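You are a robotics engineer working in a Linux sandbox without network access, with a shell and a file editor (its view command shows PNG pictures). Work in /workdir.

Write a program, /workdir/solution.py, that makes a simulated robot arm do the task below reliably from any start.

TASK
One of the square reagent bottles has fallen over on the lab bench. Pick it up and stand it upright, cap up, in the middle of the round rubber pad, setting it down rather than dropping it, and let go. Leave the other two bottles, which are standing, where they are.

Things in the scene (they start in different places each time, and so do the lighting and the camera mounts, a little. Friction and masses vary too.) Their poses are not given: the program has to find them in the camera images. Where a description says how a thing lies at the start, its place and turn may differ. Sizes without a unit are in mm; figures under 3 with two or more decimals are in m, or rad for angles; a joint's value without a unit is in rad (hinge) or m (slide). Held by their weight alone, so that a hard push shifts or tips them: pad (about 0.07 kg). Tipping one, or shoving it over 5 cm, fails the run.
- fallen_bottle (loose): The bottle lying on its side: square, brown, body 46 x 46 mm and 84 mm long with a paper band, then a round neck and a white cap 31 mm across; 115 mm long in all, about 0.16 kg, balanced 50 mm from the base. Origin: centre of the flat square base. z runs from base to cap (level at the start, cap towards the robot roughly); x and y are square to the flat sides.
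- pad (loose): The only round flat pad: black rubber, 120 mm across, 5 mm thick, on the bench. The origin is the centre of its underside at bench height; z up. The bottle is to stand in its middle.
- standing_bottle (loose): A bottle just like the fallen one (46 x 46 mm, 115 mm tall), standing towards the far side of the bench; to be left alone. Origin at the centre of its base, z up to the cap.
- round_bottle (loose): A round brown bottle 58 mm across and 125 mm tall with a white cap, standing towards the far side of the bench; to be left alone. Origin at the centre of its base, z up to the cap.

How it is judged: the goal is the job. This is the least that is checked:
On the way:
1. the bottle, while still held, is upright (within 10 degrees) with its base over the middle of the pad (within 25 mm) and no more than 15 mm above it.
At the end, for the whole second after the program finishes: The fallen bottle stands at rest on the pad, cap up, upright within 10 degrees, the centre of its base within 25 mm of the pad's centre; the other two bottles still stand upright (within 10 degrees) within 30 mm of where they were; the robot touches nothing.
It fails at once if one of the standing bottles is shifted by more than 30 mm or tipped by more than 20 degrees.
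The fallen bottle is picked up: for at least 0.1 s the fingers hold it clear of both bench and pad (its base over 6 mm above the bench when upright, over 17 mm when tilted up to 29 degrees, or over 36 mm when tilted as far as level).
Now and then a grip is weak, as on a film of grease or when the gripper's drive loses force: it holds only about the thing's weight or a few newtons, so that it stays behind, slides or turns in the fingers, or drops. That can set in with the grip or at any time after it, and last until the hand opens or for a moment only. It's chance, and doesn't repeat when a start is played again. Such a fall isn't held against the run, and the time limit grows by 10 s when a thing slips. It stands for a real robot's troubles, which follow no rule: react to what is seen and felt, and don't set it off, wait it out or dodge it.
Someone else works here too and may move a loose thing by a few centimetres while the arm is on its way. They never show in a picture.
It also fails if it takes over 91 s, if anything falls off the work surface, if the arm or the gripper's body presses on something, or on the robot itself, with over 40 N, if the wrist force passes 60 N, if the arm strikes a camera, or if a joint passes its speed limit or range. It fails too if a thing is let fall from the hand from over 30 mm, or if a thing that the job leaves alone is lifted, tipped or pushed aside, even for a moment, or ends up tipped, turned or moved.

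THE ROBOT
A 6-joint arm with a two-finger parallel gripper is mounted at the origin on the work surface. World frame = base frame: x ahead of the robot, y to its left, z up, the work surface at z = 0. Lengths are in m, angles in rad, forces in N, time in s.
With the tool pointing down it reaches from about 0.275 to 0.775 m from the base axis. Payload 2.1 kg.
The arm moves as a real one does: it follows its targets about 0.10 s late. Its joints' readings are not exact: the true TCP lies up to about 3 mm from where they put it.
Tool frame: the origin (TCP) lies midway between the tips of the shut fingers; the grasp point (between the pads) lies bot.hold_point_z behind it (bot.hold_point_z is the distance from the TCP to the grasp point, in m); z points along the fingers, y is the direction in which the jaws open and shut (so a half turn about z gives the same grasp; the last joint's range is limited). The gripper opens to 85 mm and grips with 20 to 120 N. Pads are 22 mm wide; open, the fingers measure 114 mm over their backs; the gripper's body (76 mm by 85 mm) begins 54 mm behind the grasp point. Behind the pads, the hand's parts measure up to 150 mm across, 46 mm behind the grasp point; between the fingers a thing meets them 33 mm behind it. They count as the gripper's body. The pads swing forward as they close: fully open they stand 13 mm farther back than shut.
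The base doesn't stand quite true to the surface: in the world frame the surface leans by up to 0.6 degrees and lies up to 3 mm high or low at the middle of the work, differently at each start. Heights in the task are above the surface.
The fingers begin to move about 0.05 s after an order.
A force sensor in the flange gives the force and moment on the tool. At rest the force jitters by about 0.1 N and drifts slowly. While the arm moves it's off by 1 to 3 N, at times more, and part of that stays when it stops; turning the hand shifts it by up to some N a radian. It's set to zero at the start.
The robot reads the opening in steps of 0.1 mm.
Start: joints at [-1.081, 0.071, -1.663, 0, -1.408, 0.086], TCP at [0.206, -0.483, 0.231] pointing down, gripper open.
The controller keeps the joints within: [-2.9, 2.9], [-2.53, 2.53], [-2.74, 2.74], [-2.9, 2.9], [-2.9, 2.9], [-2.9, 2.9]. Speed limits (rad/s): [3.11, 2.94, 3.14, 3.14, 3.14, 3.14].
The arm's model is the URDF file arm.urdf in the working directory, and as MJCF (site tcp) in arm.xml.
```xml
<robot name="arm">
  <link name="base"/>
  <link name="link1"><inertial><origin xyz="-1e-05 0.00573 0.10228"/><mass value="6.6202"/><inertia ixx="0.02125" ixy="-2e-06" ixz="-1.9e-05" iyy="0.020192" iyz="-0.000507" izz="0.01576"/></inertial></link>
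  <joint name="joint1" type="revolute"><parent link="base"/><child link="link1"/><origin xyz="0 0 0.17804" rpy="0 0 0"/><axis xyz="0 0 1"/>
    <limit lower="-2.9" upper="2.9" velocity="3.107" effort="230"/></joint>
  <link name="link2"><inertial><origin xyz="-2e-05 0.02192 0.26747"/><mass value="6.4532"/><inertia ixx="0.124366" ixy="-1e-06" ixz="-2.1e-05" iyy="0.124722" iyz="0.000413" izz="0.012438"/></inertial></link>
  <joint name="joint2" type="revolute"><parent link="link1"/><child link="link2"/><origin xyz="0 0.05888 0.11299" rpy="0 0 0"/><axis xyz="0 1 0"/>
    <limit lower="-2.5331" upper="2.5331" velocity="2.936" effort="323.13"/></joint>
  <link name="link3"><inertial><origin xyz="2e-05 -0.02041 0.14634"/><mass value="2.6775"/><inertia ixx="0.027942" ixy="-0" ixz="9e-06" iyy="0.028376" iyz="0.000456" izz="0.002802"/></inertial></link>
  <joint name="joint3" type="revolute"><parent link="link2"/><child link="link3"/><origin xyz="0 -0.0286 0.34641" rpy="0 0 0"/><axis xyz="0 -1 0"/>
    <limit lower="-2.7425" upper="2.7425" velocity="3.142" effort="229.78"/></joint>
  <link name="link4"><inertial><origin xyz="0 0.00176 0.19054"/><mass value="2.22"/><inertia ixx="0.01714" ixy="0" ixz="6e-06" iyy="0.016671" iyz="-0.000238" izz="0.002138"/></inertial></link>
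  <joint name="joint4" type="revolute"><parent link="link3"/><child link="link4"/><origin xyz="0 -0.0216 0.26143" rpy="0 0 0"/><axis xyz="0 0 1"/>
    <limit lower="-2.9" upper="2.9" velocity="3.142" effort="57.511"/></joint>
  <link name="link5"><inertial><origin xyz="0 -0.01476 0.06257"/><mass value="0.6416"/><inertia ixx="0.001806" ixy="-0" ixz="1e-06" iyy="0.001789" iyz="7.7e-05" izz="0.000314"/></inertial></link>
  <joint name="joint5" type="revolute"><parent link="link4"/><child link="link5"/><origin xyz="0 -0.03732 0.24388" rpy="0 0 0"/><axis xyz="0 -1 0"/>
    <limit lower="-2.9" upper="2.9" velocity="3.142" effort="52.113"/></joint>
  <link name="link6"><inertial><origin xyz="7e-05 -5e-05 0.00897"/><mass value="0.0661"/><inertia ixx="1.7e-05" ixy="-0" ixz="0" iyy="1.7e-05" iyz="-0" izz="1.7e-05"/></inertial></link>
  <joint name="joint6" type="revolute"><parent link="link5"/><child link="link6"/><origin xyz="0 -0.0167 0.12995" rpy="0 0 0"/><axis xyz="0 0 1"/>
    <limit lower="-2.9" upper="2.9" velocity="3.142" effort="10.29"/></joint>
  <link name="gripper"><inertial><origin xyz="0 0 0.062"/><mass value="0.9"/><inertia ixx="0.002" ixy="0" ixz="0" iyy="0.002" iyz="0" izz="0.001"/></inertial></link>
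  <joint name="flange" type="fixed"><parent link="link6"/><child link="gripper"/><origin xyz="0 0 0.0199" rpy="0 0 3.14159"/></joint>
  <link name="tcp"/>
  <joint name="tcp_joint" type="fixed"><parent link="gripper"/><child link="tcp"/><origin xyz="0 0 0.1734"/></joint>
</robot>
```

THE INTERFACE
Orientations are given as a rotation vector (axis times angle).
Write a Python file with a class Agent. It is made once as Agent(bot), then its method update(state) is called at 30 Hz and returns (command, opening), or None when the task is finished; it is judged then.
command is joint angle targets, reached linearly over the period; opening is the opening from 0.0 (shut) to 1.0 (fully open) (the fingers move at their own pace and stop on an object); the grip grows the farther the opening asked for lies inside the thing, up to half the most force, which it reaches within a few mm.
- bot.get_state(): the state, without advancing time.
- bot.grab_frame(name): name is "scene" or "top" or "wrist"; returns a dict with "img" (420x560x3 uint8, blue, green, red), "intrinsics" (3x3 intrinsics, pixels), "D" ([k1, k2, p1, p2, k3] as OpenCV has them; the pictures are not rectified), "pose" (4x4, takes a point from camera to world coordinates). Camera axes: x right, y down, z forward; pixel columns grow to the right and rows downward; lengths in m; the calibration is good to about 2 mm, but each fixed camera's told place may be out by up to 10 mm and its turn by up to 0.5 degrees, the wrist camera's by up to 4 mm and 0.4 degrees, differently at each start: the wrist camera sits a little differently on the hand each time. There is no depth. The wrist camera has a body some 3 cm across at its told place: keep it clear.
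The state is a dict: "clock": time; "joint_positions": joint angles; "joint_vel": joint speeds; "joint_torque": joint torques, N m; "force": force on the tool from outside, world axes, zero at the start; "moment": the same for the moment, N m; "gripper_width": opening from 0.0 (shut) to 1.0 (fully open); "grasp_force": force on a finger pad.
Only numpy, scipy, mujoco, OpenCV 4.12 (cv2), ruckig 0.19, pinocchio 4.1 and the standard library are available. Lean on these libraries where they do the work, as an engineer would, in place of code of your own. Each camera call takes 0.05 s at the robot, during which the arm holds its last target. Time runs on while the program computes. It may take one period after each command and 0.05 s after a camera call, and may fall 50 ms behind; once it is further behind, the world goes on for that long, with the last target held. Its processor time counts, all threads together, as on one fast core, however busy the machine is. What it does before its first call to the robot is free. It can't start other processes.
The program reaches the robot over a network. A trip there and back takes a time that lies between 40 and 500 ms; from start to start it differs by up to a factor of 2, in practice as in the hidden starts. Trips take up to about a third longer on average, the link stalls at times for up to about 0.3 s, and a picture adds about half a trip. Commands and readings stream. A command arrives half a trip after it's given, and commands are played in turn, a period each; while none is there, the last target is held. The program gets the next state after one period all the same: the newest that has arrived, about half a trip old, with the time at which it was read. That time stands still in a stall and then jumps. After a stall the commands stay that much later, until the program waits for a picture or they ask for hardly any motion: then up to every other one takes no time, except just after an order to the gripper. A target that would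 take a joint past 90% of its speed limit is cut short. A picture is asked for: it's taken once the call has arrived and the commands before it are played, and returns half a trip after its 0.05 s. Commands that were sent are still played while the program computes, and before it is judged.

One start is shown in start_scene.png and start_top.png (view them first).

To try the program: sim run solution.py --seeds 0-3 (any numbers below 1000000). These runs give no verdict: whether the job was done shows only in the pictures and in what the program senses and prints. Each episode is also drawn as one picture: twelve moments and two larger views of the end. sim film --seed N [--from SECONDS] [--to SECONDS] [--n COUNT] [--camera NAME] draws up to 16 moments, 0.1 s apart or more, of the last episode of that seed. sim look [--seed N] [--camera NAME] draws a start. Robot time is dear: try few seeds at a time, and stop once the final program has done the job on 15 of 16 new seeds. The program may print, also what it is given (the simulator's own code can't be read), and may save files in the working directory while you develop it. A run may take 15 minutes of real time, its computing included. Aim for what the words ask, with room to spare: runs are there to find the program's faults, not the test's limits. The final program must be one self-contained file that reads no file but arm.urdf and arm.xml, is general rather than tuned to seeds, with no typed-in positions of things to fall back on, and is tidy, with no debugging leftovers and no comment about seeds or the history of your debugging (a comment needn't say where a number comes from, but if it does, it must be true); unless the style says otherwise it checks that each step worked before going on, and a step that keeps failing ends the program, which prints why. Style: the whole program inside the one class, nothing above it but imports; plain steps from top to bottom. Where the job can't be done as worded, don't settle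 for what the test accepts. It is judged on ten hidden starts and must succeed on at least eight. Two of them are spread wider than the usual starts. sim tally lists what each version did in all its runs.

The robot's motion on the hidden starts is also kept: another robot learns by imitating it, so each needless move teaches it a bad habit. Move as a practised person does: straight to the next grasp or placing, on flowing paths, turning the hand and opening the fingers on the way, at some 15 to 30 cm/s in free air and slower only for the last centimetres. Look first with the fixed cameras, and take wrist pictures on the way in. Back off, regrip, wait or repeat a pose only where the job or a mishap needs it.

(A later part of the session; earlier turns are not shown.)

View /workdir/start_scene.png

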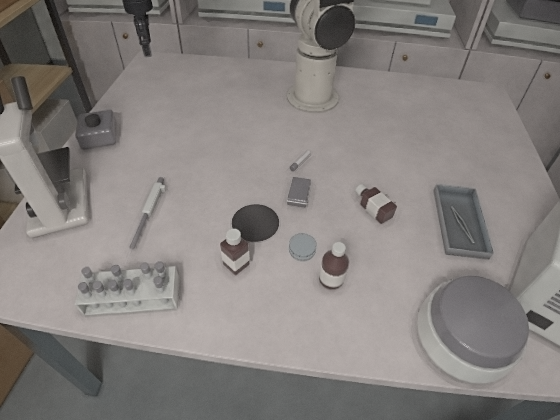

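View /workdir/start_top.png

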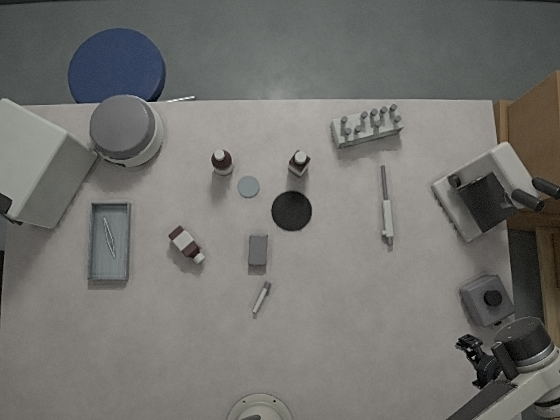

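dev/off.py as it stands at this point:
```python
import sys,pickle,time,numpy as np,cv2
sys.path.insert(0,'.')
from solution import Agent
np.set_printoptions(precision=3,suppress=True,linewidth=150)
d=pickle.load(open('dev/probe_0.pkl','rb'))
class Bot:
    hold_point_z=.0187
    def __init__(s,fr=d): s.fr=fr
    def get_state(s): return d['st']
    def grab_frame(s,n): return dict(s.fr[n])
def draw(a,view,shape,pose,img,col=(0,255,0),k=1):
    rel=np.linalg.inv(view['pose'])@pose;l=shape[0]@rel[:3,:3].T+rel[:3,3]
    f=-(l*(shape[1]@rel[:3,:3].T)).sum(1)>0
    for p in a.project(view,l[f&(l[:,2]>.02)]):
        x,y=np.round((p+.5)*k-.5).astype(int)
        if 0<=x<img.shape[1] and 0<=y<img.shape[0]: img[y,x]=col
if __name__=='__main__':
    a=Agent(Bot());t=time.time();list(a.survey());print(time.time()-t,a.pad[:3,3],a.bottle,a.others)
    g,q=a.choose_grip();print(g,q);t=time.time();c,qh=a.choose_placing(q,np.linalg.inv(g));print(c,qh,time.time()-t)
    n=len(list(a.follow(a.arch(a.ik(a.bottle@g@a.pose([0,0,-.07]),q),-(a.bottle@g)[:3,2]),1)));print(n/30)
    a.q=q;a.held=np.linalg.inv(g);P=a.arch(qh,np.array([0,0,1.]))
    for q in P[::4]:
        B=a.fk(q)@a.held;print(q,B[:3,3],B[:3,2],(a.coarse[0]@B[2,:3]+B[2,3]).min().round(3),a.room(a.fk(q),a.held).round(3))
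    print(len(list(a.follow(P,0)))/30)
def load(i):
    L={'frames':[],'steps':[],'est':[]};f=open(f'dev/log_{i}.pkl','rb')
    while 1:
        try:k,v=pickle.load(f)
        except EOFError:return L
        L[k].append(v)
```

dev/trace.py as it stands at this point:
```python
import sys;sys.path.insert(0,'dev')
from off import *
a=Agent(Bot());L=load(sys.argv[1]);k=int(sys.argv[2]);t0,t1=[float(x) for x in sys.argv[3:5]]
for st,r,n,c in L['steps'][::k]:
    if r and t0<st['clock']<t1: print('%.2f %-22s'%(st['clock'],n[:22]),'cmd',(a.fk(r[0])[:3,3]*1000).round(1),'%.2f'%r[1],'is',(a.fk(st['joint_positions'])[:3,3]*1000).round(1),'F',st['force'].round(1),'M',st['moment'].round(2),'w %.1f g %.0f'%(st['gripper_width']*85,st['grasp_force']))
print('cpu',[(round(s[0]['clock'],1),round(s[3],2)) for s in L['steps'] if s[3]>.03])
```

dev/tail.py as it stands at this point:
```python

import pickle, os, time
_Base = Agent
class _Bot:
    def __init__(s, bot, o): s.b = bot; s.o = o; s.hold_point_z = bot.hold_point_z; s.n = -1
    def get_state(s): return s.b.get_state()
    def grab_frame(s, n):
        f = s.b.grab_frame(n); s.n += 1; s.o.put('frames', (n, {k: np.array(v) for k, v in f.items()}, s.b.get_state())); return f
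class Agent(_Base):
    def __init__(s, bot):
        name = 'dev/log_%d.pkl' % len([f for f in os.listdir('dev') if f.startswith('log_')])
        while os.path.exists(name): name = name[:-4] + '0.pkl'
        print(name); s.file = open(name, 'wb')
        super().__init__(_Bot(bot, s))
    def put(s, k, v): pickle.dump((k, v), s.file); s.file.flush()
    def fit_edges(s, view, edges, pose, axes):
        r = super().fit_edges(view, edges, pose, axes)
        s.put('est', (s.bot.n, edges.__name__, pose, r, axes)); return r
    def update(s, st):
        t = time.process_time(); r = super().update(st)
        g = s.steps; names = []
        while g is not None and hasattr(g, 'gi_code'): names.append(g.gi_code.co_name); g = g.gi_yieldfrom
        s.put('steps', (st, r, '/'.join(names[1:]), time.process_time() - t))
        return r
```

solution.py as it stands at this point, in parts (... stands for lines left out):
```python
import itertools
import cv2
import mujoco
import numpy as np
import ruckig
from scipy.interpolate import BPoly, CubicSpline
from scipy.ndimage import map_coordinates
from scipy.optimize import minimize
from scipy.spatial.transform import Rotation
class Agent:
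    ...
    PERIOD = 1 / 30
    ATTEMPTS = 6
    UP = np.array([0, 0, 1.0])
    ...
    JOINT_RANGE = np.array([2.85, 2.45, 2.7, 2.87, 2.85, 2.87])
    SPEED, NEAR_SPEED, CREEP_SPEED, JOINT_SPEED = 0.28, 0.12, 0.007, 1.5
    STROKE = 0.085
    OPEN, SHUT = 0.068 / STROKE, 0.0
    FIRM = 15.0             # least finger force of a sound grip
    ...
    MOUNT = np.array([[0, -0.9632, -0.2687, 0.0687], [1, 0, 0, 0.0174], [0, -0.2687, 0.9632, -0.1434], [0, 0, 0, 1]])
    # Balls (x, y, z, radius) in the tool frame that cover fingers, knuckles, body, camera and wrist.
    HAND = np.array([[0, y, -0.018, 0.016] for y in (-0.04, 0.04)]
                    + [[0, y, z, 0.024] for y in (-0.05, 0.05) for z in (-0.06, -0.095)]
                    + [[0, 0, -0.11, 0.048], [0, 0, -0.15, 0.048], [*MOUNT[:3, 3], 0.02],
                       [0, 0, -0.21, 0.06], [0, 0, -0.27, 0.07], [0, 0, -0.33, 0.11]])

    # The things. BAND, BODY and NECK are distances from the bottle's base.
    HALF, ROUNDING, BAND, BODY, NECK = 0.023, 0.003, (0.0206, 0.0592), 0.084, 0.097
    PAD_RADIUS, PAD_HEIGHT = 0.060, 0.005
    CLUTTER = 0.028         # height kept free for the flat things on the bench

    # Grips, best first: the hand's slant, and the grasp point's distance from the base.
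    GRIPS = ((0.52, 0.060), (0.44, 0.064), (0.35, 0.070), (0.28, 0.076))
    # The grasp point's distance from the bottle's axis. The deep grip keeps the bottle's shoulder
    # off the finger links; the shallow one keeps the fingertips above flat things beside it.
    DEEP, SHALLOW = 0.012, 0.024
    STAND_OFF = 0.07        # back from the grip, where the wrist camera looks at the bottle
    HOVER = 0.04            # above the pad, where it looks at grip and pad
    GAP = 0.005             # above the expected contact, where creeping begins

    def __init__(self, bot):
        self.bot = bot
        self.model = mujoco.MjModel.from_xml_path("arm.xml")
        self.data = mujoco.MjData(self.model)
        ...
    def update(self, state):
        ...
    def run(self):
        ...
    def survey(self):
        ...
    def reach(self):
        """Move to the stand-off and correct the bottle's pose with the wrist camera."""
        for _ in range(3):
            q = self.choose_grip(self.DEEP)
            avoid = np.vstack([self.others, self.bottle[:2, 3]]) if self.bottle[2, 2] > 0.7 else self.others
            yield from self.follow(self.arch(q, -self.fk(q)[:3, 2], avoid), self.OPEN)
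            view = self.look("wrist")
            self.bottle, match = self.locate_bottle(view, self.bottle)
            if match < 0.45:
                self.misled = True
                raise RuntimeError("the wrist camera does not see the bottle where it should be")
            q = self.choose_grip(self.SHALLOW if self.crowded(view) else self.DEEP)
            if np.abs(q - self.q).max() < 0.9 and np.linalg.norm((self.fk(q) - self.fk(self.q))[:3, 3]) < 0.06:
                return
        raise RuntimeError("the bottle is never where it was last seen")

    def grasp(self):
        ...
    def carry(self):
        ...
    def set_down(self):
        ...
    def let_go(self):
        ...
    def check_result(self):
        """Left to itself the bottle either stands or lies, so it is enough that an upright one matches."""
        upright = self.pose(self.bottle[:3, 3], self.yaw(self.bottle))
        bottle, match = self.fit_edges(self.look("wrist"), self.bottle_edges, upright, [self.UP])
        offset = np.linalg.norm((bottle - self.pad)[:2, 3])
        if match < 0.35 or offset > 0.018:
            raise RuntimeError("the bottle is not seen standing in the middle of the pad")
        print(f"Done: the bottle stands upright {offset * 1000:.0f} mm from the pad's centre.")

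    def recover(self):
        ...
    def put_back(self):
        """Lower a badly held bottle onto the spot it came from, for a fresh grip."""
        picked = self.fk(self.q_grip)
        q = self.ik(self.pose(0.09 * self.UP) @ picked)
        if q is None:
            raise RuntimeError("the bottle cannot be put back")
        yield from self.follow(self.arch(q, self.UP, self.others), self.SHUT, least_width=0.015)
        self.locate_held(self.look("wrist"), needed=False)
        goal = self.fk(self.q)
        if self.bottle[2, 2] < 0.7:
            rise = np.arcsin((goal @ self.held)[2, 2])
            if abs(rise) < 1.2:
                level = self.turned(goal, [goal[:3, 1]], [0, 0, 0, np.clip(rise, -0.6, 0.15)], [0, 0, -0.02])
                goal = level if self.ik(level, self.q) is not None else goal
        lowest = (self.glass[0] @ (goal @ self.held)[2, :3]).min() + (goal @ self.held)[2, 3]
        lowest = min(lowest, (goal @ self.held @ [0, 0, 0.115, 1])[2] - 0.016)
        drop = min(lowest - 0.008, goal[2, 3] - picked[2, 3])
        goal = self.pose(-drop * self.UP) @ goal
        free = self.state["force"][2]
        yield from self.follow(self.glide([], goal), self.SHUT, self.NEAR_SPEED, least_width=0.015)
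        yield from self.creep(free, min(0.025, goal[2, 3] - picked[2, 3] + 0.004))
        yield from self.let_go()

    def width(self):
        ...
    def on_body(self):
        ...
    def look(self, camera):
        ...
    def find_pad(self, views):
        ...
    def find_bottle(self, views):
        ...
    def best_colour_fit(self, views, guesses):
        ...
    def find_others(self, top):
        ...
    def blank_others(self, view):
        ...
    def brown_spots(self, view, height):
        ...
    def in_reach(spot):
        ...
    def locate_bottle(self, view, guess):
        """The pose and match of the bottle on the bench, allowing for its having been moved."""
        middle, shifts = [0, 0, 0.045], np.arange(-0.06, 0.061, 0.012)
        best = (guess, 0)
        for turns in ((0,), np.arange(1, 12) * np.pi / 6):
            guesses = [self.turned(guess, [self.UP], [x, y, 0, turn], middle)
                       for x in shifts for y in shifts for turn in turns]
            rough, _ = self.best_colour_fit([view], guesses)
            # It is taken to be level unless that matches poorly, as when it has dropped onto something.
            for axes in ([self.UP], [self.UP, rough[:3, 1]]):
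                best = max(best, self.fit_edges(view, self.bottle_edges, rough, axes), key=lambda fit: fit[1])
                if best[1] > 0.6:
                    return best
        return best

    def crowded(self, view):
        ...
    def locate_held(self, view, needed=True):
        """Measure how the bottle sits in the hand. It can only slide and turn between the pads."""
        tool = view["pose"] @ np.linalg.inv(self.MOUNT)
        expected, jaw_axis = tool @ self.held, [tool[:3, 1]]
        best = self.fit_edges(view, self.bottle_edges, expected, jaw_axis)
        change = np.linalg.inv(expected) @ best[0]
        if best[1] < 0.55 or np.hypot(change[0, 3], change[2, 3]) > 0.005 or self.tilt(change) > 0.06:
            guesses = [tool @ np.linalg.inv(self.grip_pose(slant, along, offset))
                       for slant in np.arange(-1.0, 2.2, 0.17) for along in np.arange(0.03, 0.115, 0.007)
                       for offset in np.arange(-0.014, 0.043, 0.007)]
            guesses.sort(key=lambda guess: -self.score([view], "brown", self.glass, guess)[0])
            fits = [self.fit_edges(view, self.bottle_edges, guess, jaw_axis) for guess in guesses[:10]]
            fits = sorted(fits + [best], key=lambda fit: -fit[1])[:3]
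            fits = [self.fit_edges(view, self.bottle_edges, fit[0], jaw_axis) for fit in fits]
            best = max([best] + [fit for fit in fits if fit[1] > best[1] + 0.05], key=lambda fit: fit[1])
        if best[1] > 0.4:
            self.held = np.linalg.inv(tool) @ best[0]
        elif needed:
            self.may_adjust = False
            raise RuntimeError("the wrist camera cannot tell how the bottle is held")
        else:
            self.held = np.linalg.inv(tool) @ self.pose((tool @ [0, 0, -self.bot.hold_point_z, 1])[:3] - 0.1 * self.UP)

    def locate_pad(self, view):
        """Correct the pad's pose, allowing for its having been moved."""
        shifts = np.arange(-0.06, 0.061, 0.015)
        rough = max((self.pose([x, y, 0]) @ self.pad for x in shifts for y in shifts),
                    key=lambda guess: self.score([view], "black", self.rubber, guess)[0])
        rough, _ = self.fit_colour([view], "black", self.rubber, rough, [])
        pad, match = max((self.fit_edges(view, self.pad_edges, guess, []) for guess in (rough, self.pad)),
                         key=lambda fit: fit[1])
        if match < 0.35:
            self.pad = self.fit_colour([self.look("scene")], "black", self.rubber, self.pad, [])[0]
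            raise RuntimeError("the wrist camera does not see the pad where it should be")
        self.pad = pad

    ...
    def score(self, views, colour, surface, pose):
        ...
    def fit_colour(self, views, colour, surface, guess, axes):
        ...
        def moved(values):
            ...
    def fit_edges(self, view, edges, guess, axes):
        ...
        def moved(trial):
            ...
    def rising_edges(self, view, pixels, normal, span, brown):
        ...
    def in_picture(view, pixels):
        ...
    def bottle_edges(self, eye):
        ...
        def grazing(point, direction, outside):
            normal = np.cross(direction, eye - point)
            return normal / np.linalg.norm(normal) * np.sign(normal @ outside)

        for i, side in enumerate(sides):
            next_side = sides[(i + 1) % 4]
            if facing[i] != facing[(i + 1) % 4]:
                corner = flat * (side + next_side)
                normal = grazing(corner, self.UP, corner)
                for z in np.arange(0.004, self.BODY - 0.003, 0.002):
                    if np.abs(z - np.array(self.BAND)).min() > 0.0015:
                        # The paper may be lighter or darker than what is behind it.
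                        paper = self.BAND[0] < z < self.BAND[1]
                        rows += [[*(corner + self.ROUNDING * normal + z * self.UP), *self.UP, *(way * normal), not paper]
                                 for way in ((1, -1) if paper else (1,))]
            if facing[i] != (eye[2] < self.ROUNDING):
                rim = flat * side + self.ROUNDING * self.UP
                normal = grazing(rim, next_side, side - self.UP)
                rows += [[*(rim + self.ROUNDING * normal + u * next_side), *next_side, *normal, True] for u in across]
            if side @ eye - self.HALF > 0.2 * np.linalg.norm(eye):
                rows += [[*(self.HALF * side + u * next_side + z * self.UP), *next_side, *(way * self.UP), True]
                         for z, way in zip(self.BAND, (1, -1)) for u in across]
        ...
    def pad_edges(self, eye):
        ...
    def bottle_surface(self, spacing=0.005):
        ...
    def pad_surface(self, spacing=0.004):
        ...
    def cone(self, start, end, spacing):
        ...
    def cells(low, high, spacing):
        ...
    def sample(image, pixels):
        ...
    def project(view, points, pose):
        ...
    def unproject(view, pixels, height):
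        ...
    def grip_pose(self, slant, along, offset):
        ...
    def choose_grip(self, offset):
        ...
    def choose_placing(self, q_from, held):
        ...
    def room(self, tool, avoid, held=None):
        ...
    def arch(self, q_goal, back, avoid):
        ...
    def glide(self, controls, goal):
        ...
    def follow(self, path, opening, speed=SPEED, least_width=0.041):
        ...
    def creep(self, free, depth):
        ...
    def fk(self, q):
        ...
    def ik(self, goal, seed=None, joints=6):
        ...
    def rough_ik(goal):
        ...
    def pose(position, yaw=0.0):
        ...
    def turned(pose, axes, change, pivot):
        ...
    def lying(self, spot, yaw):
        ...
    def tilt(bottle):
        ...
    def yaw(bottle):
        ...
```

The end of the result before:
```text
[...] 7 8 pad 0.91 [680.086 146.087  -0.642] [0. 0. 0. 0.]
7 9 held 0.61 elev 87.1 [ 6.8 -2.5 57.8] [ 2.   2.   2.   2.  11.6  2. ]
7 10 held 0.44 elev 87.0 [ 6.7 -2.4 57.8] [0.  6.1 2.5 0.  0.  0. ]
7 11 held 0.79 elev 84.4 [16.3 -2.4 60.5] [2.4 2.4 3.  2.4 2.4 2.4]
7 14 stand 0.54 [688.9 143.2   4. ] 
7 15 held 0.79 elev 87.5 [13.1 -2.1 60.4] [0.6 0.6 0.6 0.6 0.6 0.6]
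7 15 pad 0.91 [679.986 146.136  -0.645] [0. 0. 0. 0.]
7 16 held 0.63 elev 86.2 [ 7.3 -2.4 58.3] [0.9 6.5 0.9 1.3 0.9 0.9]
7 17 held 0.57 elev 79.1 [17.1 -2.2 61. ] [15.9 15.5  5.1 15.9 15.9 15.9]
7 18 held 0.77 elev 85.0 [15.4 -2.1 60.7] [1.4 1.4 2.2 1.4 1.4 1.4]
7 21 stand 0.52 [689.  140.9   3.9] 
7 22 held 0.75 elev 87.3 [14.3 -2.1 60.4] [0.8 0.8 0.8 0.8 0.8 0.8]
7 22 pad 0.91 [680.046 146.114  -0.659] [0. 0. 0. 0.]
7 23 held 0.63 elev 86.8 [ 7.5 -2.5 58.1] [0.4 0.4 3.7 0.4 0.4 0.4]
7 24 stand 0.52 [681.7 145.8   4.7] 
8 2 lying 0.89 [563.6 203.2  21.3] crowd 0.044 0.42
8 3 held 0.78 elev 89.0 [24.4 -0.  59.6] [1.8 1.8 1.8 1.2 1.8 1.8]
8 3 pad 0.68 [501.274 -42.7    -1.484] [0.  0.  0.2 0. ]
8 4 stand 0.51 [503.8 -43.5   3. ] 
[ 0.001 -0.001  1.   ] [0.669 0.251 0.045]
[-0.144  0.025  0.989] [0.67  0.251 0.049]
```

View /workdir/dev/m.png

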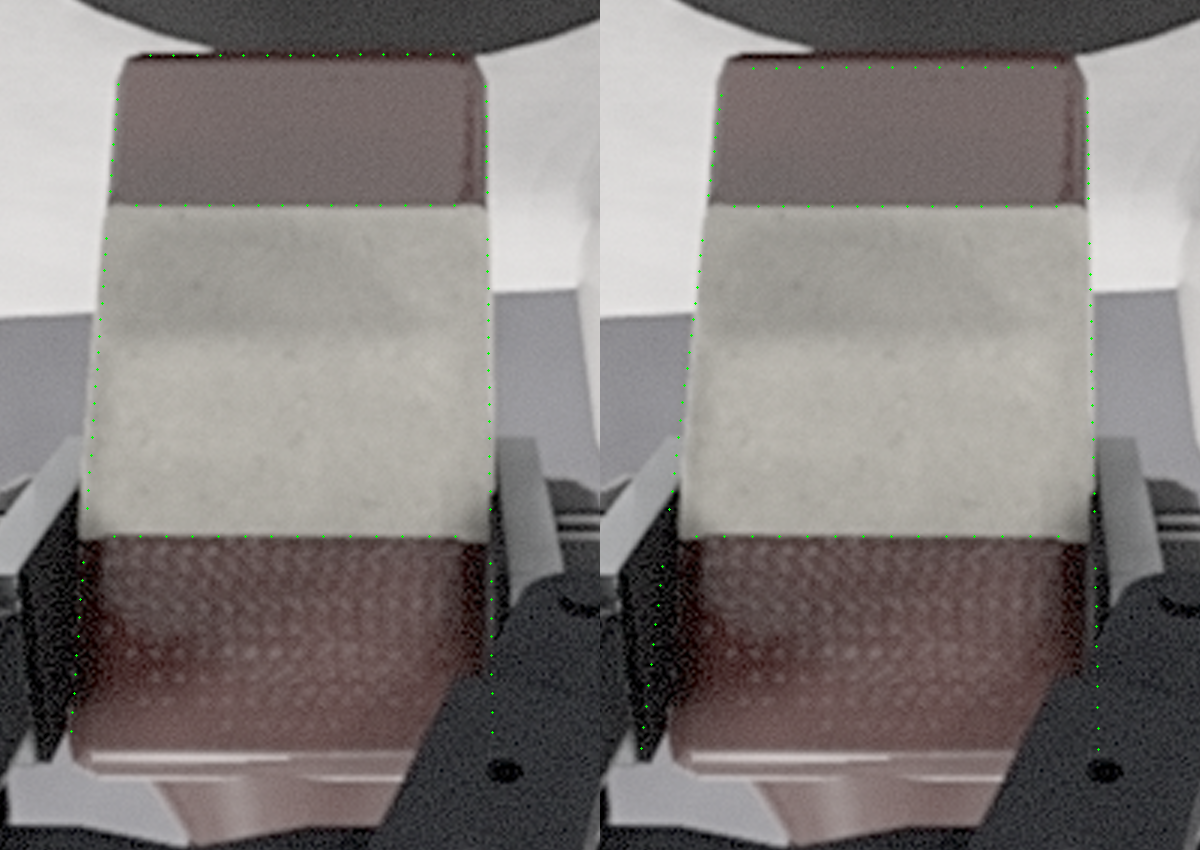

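```bash
cd /workdir; python3 - <<'E'
s=open('solution.py').read()
def rep(a,b):
    global s
    assert s.count(a)==1,a
    s=s.replace(a,b)
rep('''                        rows += [[*(corner + self.ROUNDING * normal + z * self.UP), *self.UP, *(way * normal), not paper]
                                 for way in ((1, -1) if paper else (1,))]
''','''                        point = corner + (self.ROUNDING + paper * self.PAPER) * normal + z * self.UP
                        rows += [[*point, *self.UP, *(way * normal), not paper] for way in ((1, -1) if paper else (1,))]
''')
rep('''                rows += [[*(self.HALF * side + u * next_side + z * self.UP), *next_side, *(way * self.UP), True]
''','''                face = (self.HALF + self.PAPER) * side
                rows += [[*(face + u * next_side + z * self.UP), *next_side, *(way * self.UP), True]
''')
rep('''    HALF, ROUNDING, BAND, BODY, NECK = 0.023, 0.003, (0.0206, 0.0592), 0.084, 0.097
''','''    HALF, ROUNDING, PAPER = 0.023, 0.003, 0.0005
    BAND, BODY, NECK, LENGTH = (0.0208, 0.0592), 0.084, 0.097, 0.115
''')
rep("BAND, BODY and NECK are distances","BAND, BODY, NECK and LENGTH are distances")
rep("[0, 0, 0.115, 1]","[0, 0, self.LENGTH, 1]")
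rep("HOVER = 0.04  ","HOVER = 0.048 ")
rep("if best[1] < 0.55 or np.hypot","if best[1] < 0.5 or np.hypot")
rep("        if best[1] > 0.4:","        if best[1] > 0.35:")
rep("if match < 0.45:","if match < 0.4:")
rep("if best[1] > 0.6:","if best[1] > 0.5:")
rep("if match < 0.35 or offset","if match < 0.3 or offset")
rep("        if match < 0.35:\n","        if match < 0.3:\n")
open('solution.py','w').write(s)
E
python3 dev/cal.py 2 3 5 6 7 8 | grep -v pad
```

```text
2 2 lying 0.95 [504.7 191.5  25.1] crowd 0.029 0.76
2 3 held 0.61 elev 89.9 [11.8 -2.4 60.8] [1.1 5.8 1.1 1.1 4.2 1.1]
2 4 stand 0.73 [564.2 -70.9   5.6] 
3 2 lying 0.92 [584.4 -94.2  25.6] crowd 0.019 0.75
3 3 held 0.67 elev 89.5 [12.2 -0.  60.9] [1.5 1.5 3.4 1.5 1.5 1.5]
3 4 stand 0.61 [675.1 254.6   8.5] 
5 2 lying 0.95 [541.6 -29.3  16.8] crowd 0.021 0.68
5 3 held 0.77 elev 88.2 [13.4 -0.3 59.8] [0.7 0.7 0.7 0.7 0.7 0.7]
5 4 stand 0.70 [669.9 180.9   2.9] 
6 2 lying 1.02 [ 652.7 -276.8   19. ] crowd 0.066 0.66
6 3 held 0.78 elev 89.7 [23.2 -3.9 60.1] [0.4 0.4 0.4 0.4 0.4 0.4]
6 4 stand 0.57 [627.9 146.1   7.7] 
7 2 lying 0.78 [519.4 -56.4  22. ] crowd 0.056 0.31
7 3 held 0.79 elev 89.9 [23.5 -2.7 59.8] [0.2 0.2 0.2 0.2 0.2 0.2]
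7 4 stand 0.56 [683.9 146.4   4.6] 
7 7 stand 0.66 [686.1 145.4   4.5] 
7 8 held 0.88 elev 87.1 [14.4 -2.5 60.4] [0.2 0.2 0.4 0.8 0.2 0.2]
7 9 held 0.62 elev 89.3 [ 8.8 -2.8 58.7] [ 3.1  8.6  3.1  3.1 12.8  3.1]
7 10 held 0.49 elev 88.0 [ 7.4 -2.3 58.1] [ 1.8  6.6  1.9  1.8 14.7  1.8]
7 11 held 0.77 elev 83.8 [17.2 -2.7 60.6] [2.4 2.4 3.  2.4 2.4 2.4]
7 14 stand 0.68 [686.8 143.5   4.6] 
7 15 held 0.74 elev 87.8 [12.8 -2.4 60.3] [0.8 0.8 0.8 0.9 0.8 0.8]
7 16 held 0.63 elev 88.5 [ 9.3 -2.8 59.1] [ 3.9  8.2  3.9  1.6 17.1  3.9]
7 17 held 0.46 elev 77.8 [17.2 -1.9 61.2] [18.8 14.1  5.4 15.  13.7 15. ]
7 18 held 0.72 elev 85.1 [15.3 -2.5 60.7] [1.6 1.6 1.6 1.6 1.6 1.6]
7 21 stand 0.59 [687.1 141.3   4.4] 
7 22 held 0.71 elev 87.2 [14.7 -2.4 60.5] [0.8 0.8 0.8 0.8 0.8 0.8]
7 23 held 0.64 elev 88.9 [ 9.3 -2.8 58.8] [2.7 8.7 4.4 2.7 2.7 2.7]
7 24 stand 0.67 [681.  145.5   5. ] 
8 2 lying 0.98 [563.6 203.1  21.5] crowd 0.045 0.42
8 3 held 0.94 elev 88.2 [25.4 -0.1 59.6] [0.7 0.7 0.7 0.7 0.7 0.7]
8 4 stand 0.51 [503.6 -43.1   3.2]
```

```bash
cd /workdir; sed -i 's/a.fk(st\[.joint_positions.\])@\[0,0,-.0187,1\]/f["pose"]@np.linalg.inv(a.MOUNT)@[0,0,-.0187,1]/' dev/show.py; cat solution.py dev/tail.py > dev/logged.py; sim run dev/logged.py --seeds 12-17 | grep -v drawn; python3 dev/show.py 9 10 11 12 13 14
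```

```text
seed 12: ran (16.81 s, 0.25 s of it while the program computed)
  peaks (forces smoothed over 0.04 s; joint_speed as a share of its limit): {'wrist_N': 23.76, 'joint_speed': 0.45}
  printed:
    dev/log_10.pkl
    Done: the bottle stands upright 1 mm from the pad's centre.
seed 13: ran (24.71 s, 0.39 s of it while the program computed)
  peaks (forces smoothed over 0.04 s; joint_speed as a share of its limit): {'wrist_N': 20.45, 'joint_speed': 0.43}; upsets: ['fallen_bottle was moved 32 mm at 4.4 s']
  printed:
    dev/log_9.pkl
    At 9.4 s: the bottle has slipped.
    Done: the bottle stands upright 1 mm from the pad's centre.
seed 14: ran (16.43 s, 0.5 s of it while the program computed)
  peaks (forces smoothed over 0.04 s; joint_speed as a share of its limit): {'wrist_N': 19.52, 'joint_speed': 0.44}
  printed:
    dev/log_11.pkl
    Done: the bottle stands upright 2 mm from the pad's centre.
seed 15: ran (15.85 s, 0.24 s of it while the program computed)
  peaks (forces smoothed over 0.04 s; joint_speed as a share of its limit): {'wrist_N': 28.31, 'joint_speed': 0.41}
  printed:
    dev/log_9.pkl
    Done: the bottle stands upright 2 mm from the pad's centre.
seed 16: ran (16.8 s, 0.48 s of it while the program computed)
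  peaks (forces smoothed over 0.04 s; joint_speed as a share of its limit): {'wrist_N': 19.18, 'joint_speed': 0.41}; upsets: ['fallen_bottle was moved 20 mm at 3.7 s']
  printed:
    dev/log_12.pkl
    Done: the bottle stands upright 2 mm from the pad's centre.
seed 17: ran (14.99 s, 0.18 s of it while the program computed)
  peaks (forces smoothed over 0.04 s; joint_speed as a share of its limit): {'wrist_N': 25.61, 'joint_speed': 0.42}
  printed:
    dev/log_13.pkl
    Done: the bottle stands upright 2 mm from the pad's centre.
6 run
Traceback (most recent call last):
  File "/workdir/dev/show.py", line 23, in <module>
    if __name__=='__main__': show(sys.argv[1:])
                             ~~~~^^^^^^^^^^^^^^
  File "/workdir/dev/show.py", line 7, in show
    L=load(i)
  File "/workdir/dev/off.py", line 28, in load
    try:k,v=pickle.load(f)
            ~~~~~~~~~~~^^^
_pickle.UnpicklingError: invalid load key, '\x14'.
```

```bash
cd /workdir; python3 - <<'E'
s=open('dev/tail.py').read()
i=s.index("        name = 'dev");j=s.index("        super().__init__")
s=s[:i]+"""        for n in range(20, 999):
            try: s.file = open('dev/log_%d.pkl' % n, 'xb'); break
            except FileExistsError: pass
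        print('log', n)
"""+s[j:]
open('dev/tail.py','w').write(s)
E
python3 dev/show.py 10 11 12 13;  sim film --seed 13 --from 7 --to 16 --n 16 --camera scene
```

View /workdir/dev/m.png

```text
10 2 5.6 bot n 1 match 1.07 d [ 0.3  0.1 -0.1] pos [578.2 210.1  22.9] elev 0.0 grip [72.4  0.9 94.4]
10 3 10.8 bot n 1 match 0.81 d [-1.7  0.1 -0.8] pos [ 481.9 -140.2   52.4] elev 89.0 grip [24.6 -1.7 60.3]
10 3 10.8 pad n 2 match 0.86 d [ 0.6 -2.7 -0.4] pos [ 485.  -146.9   -0.4] elev 90.0 grip 
10 4 15.3 bot n 1 match 0.83 d [-0.3 -0.9 -1. ] pos [ 484.7 -147.7    4.3] elev 90.0 grip [ 86.7  -1.9 109.8]
   creep 1.3s start 60.7 contact 56.7 min grip 61.06461524963379 cpu max 0.16
11 2 5.0 bot n 1 match 0.96 d [ 0.8  0.5 -1.8] pos [669.9  83.5  21.2] elev 0.0 grip [ 74.2   5.6 100.1]
11 3 10.6 bot n 1 match 0.88 d [-0.4 -0.3 -0.3] pos [ 513.6 -101.    52.8] elev 88.5 grip [25.7 -0.5 59.7]
11 3 10.6 pad n 2 match 0.86 d [ 0.6 -7.9  0.2] pos [ 515.3 -108.4    0.2] elev 90.0 grip 
11 4 15.0 bot n 1 match 0.69 d [ 0.5 -1.5 -1.4] pos [ 515.8 -110.     4.7] elev 90.0 grip [ 88.7  -2.3 109. ]
   creep 1.2s start 60.7 contact 57.0 min grip 61.21577739715576 cpu max 0.31
12 2 4.9 bot n 1 match 0.86 d [-0.6  0.2  1.2] pos [638.6 130.4  24.2] elev 0.0 grip [ 70.9  -2.8 118.9]
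12 3 11.0 bot n 1 match 0.79 d [-1.5 -0.9 -0.4] pos [ 634.9 -209.2   52.5] elev 88.7 grip [13.5 -1.7 60.1]
12 3 11.0 pad n 2 match 0.87 d [-2.7  5.6  5.3] pos [ 639.7 -206.8    5.3] elev 90.0 grip 
12 4 15.4 bot n 1 match 0.64 d [ 1.7 -1.2 -1.1] pos [ 641.3 -208.     9.9] elev 90.0 grip [ 76.5  -3.1 109.7]
   creep 1.3s start 66.3 contact 62.3 min grip 61.19632601737976 cpu max 0.31
13 2 3.9 bot n 1 match 0.95 d [-0.6 -0.   2.2] pos [ 550.  -157.7   25.2] elev 0.0 grip [ 70.6   4.1 104.1]
13 3 9.1 bot n 1 match 0.79 d [ 1.8 -0.7 -0.1] pos [517.9 258.9  52.9] elev 89.4 grip [12.6 -1.9 60. ]
13 3 9.1 pad n 2 match 0.84 d [-1.2 -1.7  2.3] pos [528.2 251.1   2.3] elev 90.0 grip 
13 4 13.5 bot n 1 match 0.57 d [ 0.7  2.2 -1.5] pos [528.9 253.4   6.4] elev 90.0 grip [ 75.9  -3.6 110.6]
   creep 1.3s start 62.9 contact 59.0 min grip 61.17093801498413 cpu max 0.13
picture: /workdir/pics/part_3_13.png
```

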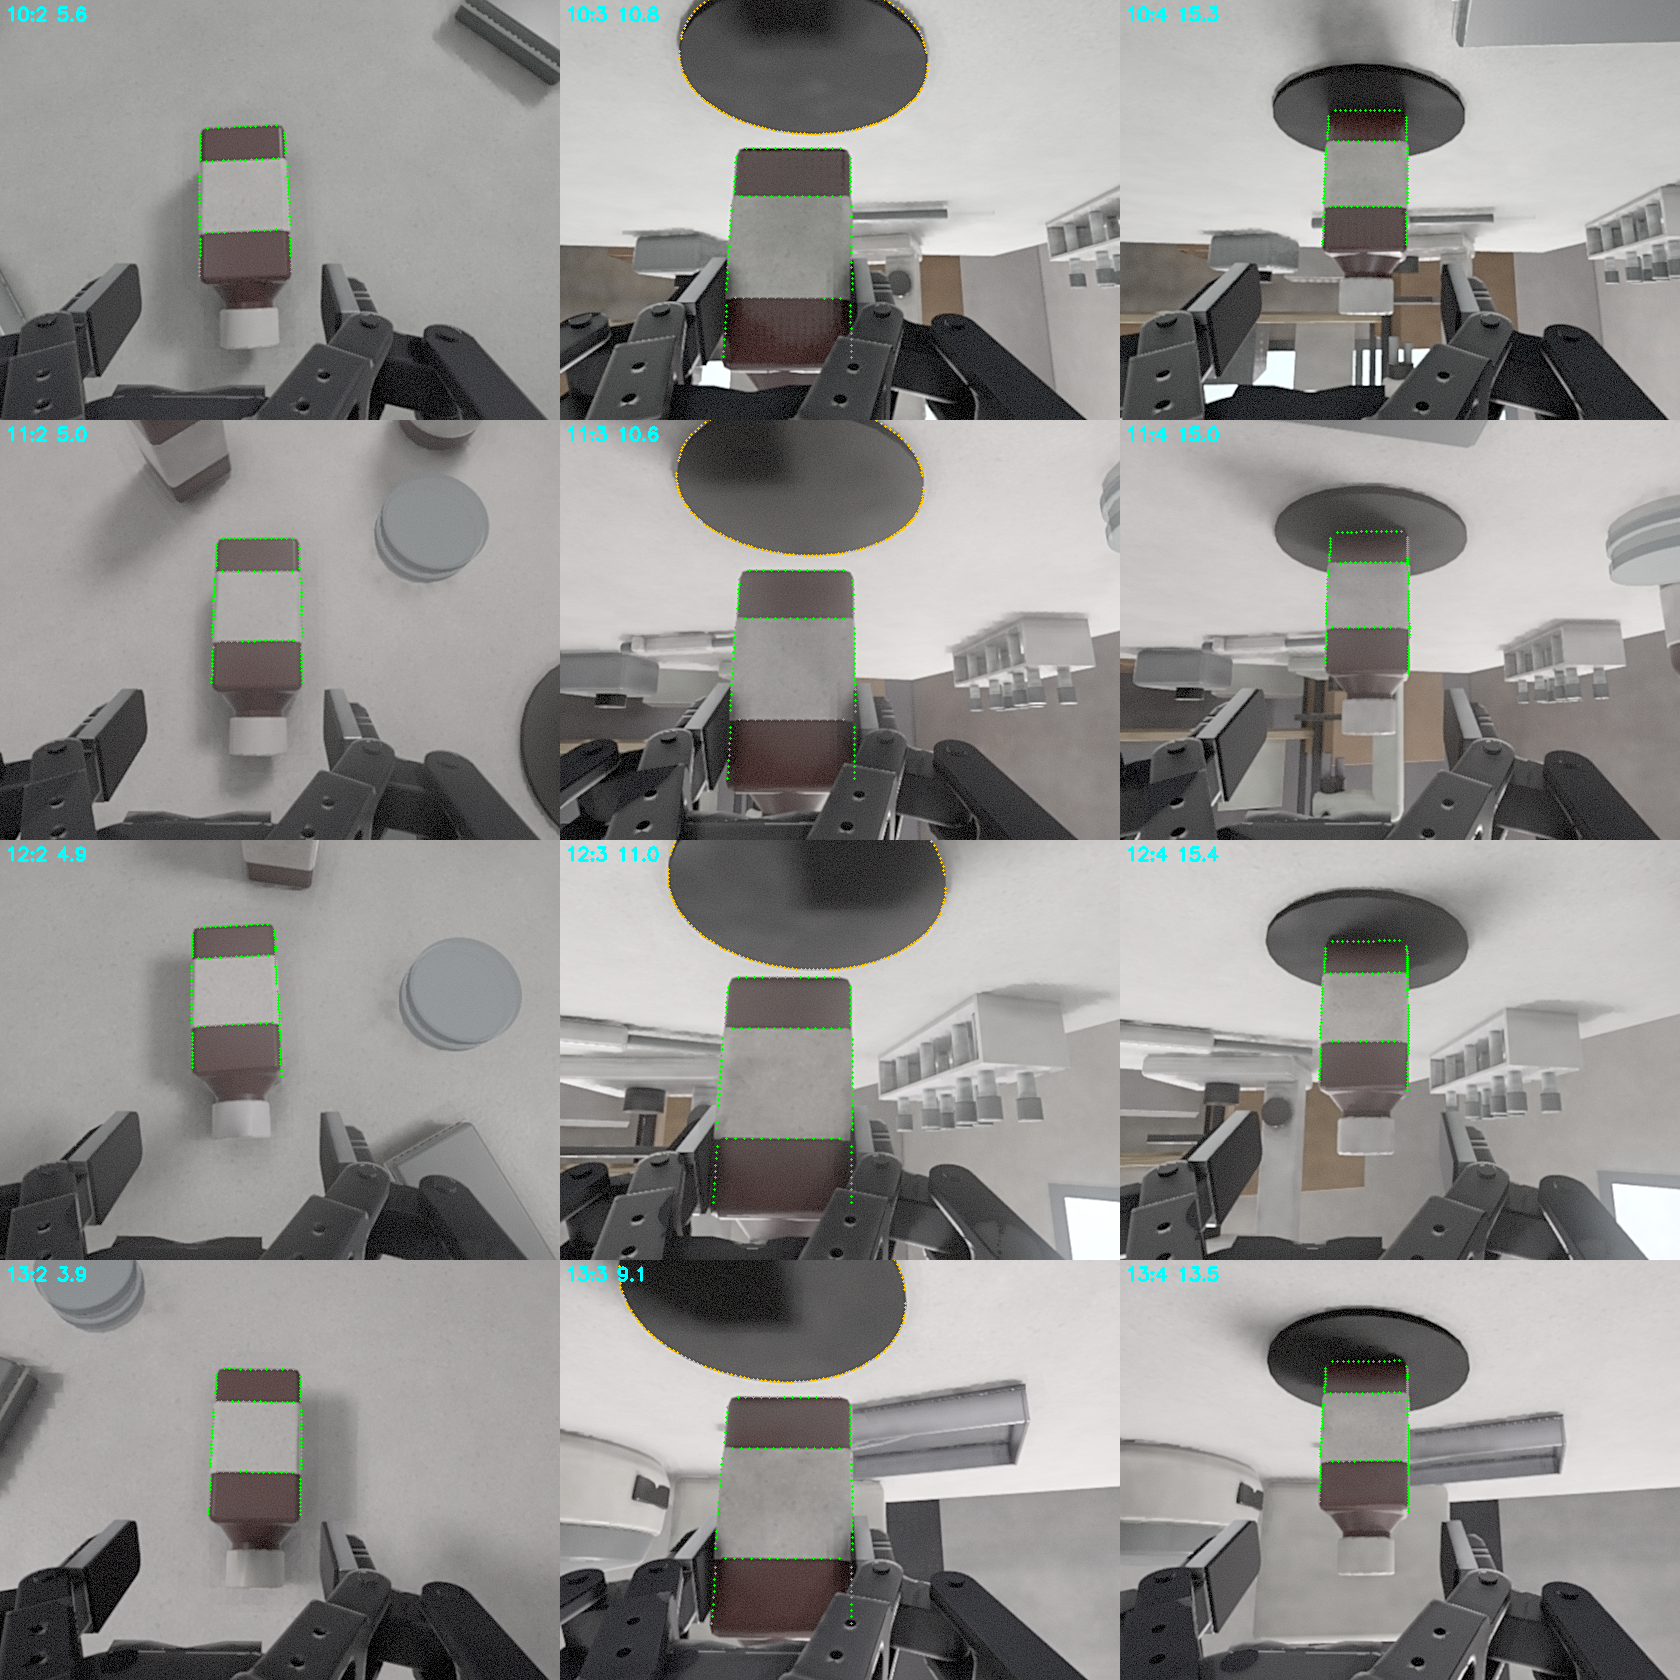

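View /workdir/pics/part_3_13.png

```bash
cd /workdir; python3 - <<'E'
import sys;sys.path.insert(0,'dev')
from off import *
for i in (10,11,12,13):
    S=load(i)['steps'];d={}
    for st,r,n,c in S: d[n]=max(d.get(n,0),round(float(np.linalg.norm(st['force'])),1))
    print(d)
E
python3 dev/trace.py 13 2 10 12.6
```

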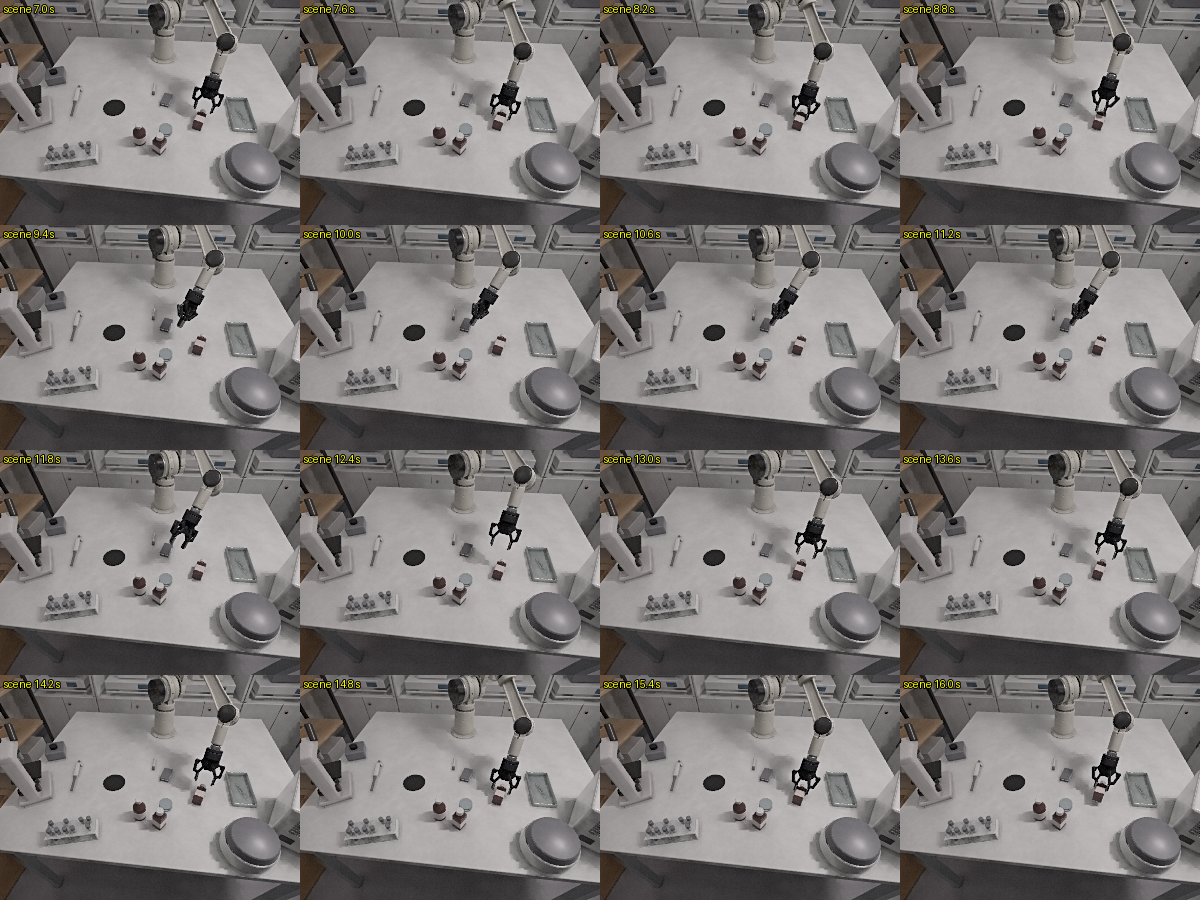

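```text
{'reach/follow': 3.7, 'grasp/follow': 1.8, 'grasp': 9.2, 'carry/follow': 3.5, 'set_down/follow': 2.6, 'set_down/creep': 2.7, 'let_go': 25.8, 'let_go/follow': 3.5, '': 3.1}
{'reach/follow': 3.1, 'grasp/follow': 2.6, 'grasp': 8.3, 'carry/follow': 6.5, 'set_down/follow': 5.0, 'set_down/creep': 3.2, 'let_go': 20.3, 'let_go/follow': 2.4, '': 1.7}
{'reach/follow': 5.1, 'grasp/follow': 4.1, 'grasp': 11.1, 'carry/follow': 8.3, 'set_down/follow': 5.7, 'set_down/creep': 5.7, 'let_go': 19.7, 'let_go/follow': 5.1, '': 4.5}
{'reach/follow': 4.6, 'grasp/follow': 2.7, 'grasp': 11.2, 'carry/follow': 5.0, 'set_down/follow': 2.6, 'set_down/creep': 2.6, 'let_go': 29.0, 'let_go/follow': 4.2, '': 4.5}
10.03 set_down/follow        cmd [527.6 255.3  63.2] 0.00 is [525.  257.6  89.6] F [-0.3  0.1  2.6] M [-0.8   0.42  0.02] w 44.8 g 61
10.09 set_down/follow        cmd [527.6 255.3  63.1] 0.00 is [526.  256.4  83.5] F [1.3 0.2 0.4] M [-0.79  0.41  0.02] w 44.8 g 61
10.15 set_down/creep         cmd [527.6 255.3  62.9] 0.00 is [526.6 255.7  78.4] F [0.8 0.6 0.6] M [-0.79  0.42  0.02] w 44.8 g 61
10.21 set_down/creep         cmd [527.6 255.3  62.4] 0.00 is [526.8 255.5  73.7] F [ 1.3 -0.4  1.5] M [-0.82  0.44  0.02] w 44.8 g 61
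10.28 set_down/creep         cmd [527.6 255.3  62. ] 0.00 is [526.8 255.4  68.8] F [ 1.6 -0.2  0.8] M [-0.81  0.44  0.05] w 44.8 g 61
10.33 set_down/creep         cmd [527.6 255.3  61.5] 0.00 is [526.9 255.4  66.3] F [ 1.3 -0.   1.4] M [-0.82  0.43  0.02] w 44.8 g 61
10.40 set_down/creep         cmd [527.6 255.3  61.1] 0.00 is [527.  255.4  64.2] F [ 0.9 -0.5  1.1] M [-0.79  0.42  0.05] w 44.8 g 61
10.50 set_down/creep         cmd [527.6 255.3  60.7] 0.00 is [527.3 255.4  63.2] F [ 1.4 -0.8  0.7] M [-0.77  0.43  0.07] w 44.8 g 61
10.56 set_down/creep         cmd [527.6 255.3  60.3] 0.00 is [527.5 255.4  63.3] F [ 1.7 -1.   0.8] M [-0.76  0.42  0.08] w 44.8 g 61
10.60 set_down/creep         cmd [527.6 255.3  60.3] 0.00 is [527.6 255.4  63.3] F [ 1.4 -0.9  1.2] M [-0.77  0.43  0.06] w 44.8 g 61
10.67 set_down/creep         cmd [527.6 255.3  60.3] 0.00 is [527.8 255.4  63.4] F [ 1.3 -0.8  0.9] M [-0.76  0.41  0.04] w 44.8 g 61
10.77 set_down/creep         cmd [527.6 255.3  59.8] 0.00 is [527.8 255.4  62.7] F [ 1.4 -0.1  1.1] M [-0.78  0.41  0.03] w 44.8 g 61
10.79 set_down/creep         cmd [527.6 255.3  59.5] 0.00 is [527.8 255.3  62.5] F [ 1.3 -0.2  0.9] M [-0.77  0.41  0.03] w 44.8 g 61
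10.86 set_down/creep         cmd [527.6 255.3  59. ] 0.00 is [527.7 255.3  61.8] F [ 1.4 -1.2  0.9] M [-0.75  0.41  0.07] w 44.8 g 61
10.95 set_down/creep         cmd [527.6 255.3  58.5] 0.00 is [527.6 255.3  61. ] F [ 1.  -0.4  1.1] M [-0.79  0.41  0.05] w 44.8 g 61
11.03 set_down/creep         cmd [527.6 255.3  58.1] 0.00 is [527.6 255.3  60.5] F [1.6 0.  1. ] M [-0.78  0.42  0.03] w 44.8 g 61
11.07 set_down/creep         cmd [527.6 255.3  57.6] 0.00 is [527.6 255.3  60.3] F [1.6 0.2 1.1] M [-0.8   0.42  0.03] w 44.8 g 61
11.13 set_down/creep         cmd [527.6 255.3  57.2] 0.00 is [527.6 255.3  60.2] F [1.9 0.1 1.1] M [-0.79  0.44  0.05] w 44.8 g 61
11.18 set_down/creep         cmd [527.6 255.3  57.2] 0.00 is [527.6 255.3  60.2] F [ 1.3 -0.1  1.2] M [-0.79  0.42  0.03] w 44.8 g 61
11.28 set_down/creep         cmd [527.6 255.3  56.8] 0.00 is [527.7 255.3  59.6] F [ 1.4 -0.5  1.1] M [-0.78  0.44  0.05] w 44.8 g 61
11.33 set_down/creep         cmd [527.6 255.3  56.3] 0.00 is [527.6 255.3  59.2] F [ 1.7 -0.2  1.1] M [-0.78  0.42  0.04] w 44.8 g 61
11.40 let_go                 cmd [527.6 255.3  58.8] 0.80 is [527.7 255.3  58.8] F [-2.4 -3.7  7.6] M [0.01 0.34 0.39] w 44.8 g 62
11.50 let_go                 cmd [527.6 255.3  58.8] 0.80 is [527.7 255.4  58.8] F [-6.1 -7.2 14.1] M [0.43 0.41 0.7 ] w 44.8 g 63
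11.55 let_go                 cmd [527.6 255.3  58.8] 0.80 is [527.7 255.4  58.8] F [-7.5 -9.3 17.4] M [0.68 0.44 0.84] w 44.8 g 63
11.59 let_go                 cmd [527.6 255.3  58.8] 0.80 is [527.8 255.5  58.8] F [ -8.5 -10.3  19.3] M [0.81 0.43 0.92] w 44.8 g 63
11.66 let_go                 cmd [527.6 255.3  58.8] 0.80 is [527.8 255.5  58.8] F [-6.3 -7.6 16. ] M [0.73 0.32 0.78] w 44.8 g 63
11.75 let_go                 cmd [527.6 255.3  58.8] 0.80 is [528.  255.6  58.7] F [ -8.7 -10.   22.1] M [1.28 0.29 1.02] w 44.8 g 63
11.83 let_go                 cmd [527.6 255.3  58.8] 0.80 is [528.1 255.7  58.6] F [ 1.5 -0.3  1.9] M [-0.56  0.38  0.11] w 46.2 g 0
11.89 let_go/follow          cmd [527.6 255.2  58.9] 0.80 is [528.8 254.9  58.3] F [ 2.4 -0.2  2.6] M [-0.58  0.34  0.  ] w 54.2 g 0
11.96 let_go/follow          cmd [527.4 254.6  59.4] 0.80 is [528.8 254.8  58.9] F [1.5 0.3 2.9] M [-0.58  0.35  0.01] w 63.8 g 0
12.03 let_go/follow          cmd [526.8 253.1  60.7] 0.80 is [528.5 254.8  59. ] F [ 1.4 -0.5  2.9] M [-0.57  0.35  0.04] w 68.0 g 0
12.08 let_go/follow          cmd [525.7 250.1  63.2] 0.80 is [528.3 254.9  58.8] F [ 2.1 -0.6  3.1] M [-0.58  0.36  0.03] w 68.0 g 0
12.16 let_go/follow          cmd [524.1 245.7  67. ] 0.80 is [528.  255.   58.7] F [ 1.6 -0.1  2.9] M [-0.58  0.37  0.03] w 68.0 g 0
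12.22 let_go/follow          cmd [522.  239.9  72. ] 0.80 is [527.9 255.1  58.6] F [ 1.2 -0.5  2.9] M [-0.57  0.36  0.03] w 68.0 g 0
12.27 let_go/follow          cmd [519.5 233.1  77.7] 0.80 is [527.8 255.1  58.7] F [ 1.2 -0.1  3. ] M [-0.58  0.37  0.03] w 68.0 g 0
12.36 let_go/follow          cmd [516.9 225.9  83.9] 0.80 is [527.7 255.1  58.7] F [ 1.3 -0.5  2.6] M [-0.57  0.36  0.02] w 68.0 g 0
12.40 let_go/follow          cmd [514.3 218.8  90. ] 0.80 is [527.5 255.1  58.8] F [ 1.2 -0.7  2.2] M [-0.58  0.35  0.03] w 68.0 g 0
12.47 let_go/follow          cmd [511.9 212.1  95.7] 0.80 is [526.8 254.7  59.4] F [1.6 0.8 2.4] M [-0.59  0.32  0.01] w 68.0 g 0
12.53 let_go/follow          cmd [509.8 206.5 100.5] 0.80 is [526.  253.3  60.6] F [1.5 0.4 2. ] M [-0.58  0.34  0.04] w 68.0 g 0
cpu [(0.0, 0.13), (3.3, 0.06), (8.5, 0.04)]
```

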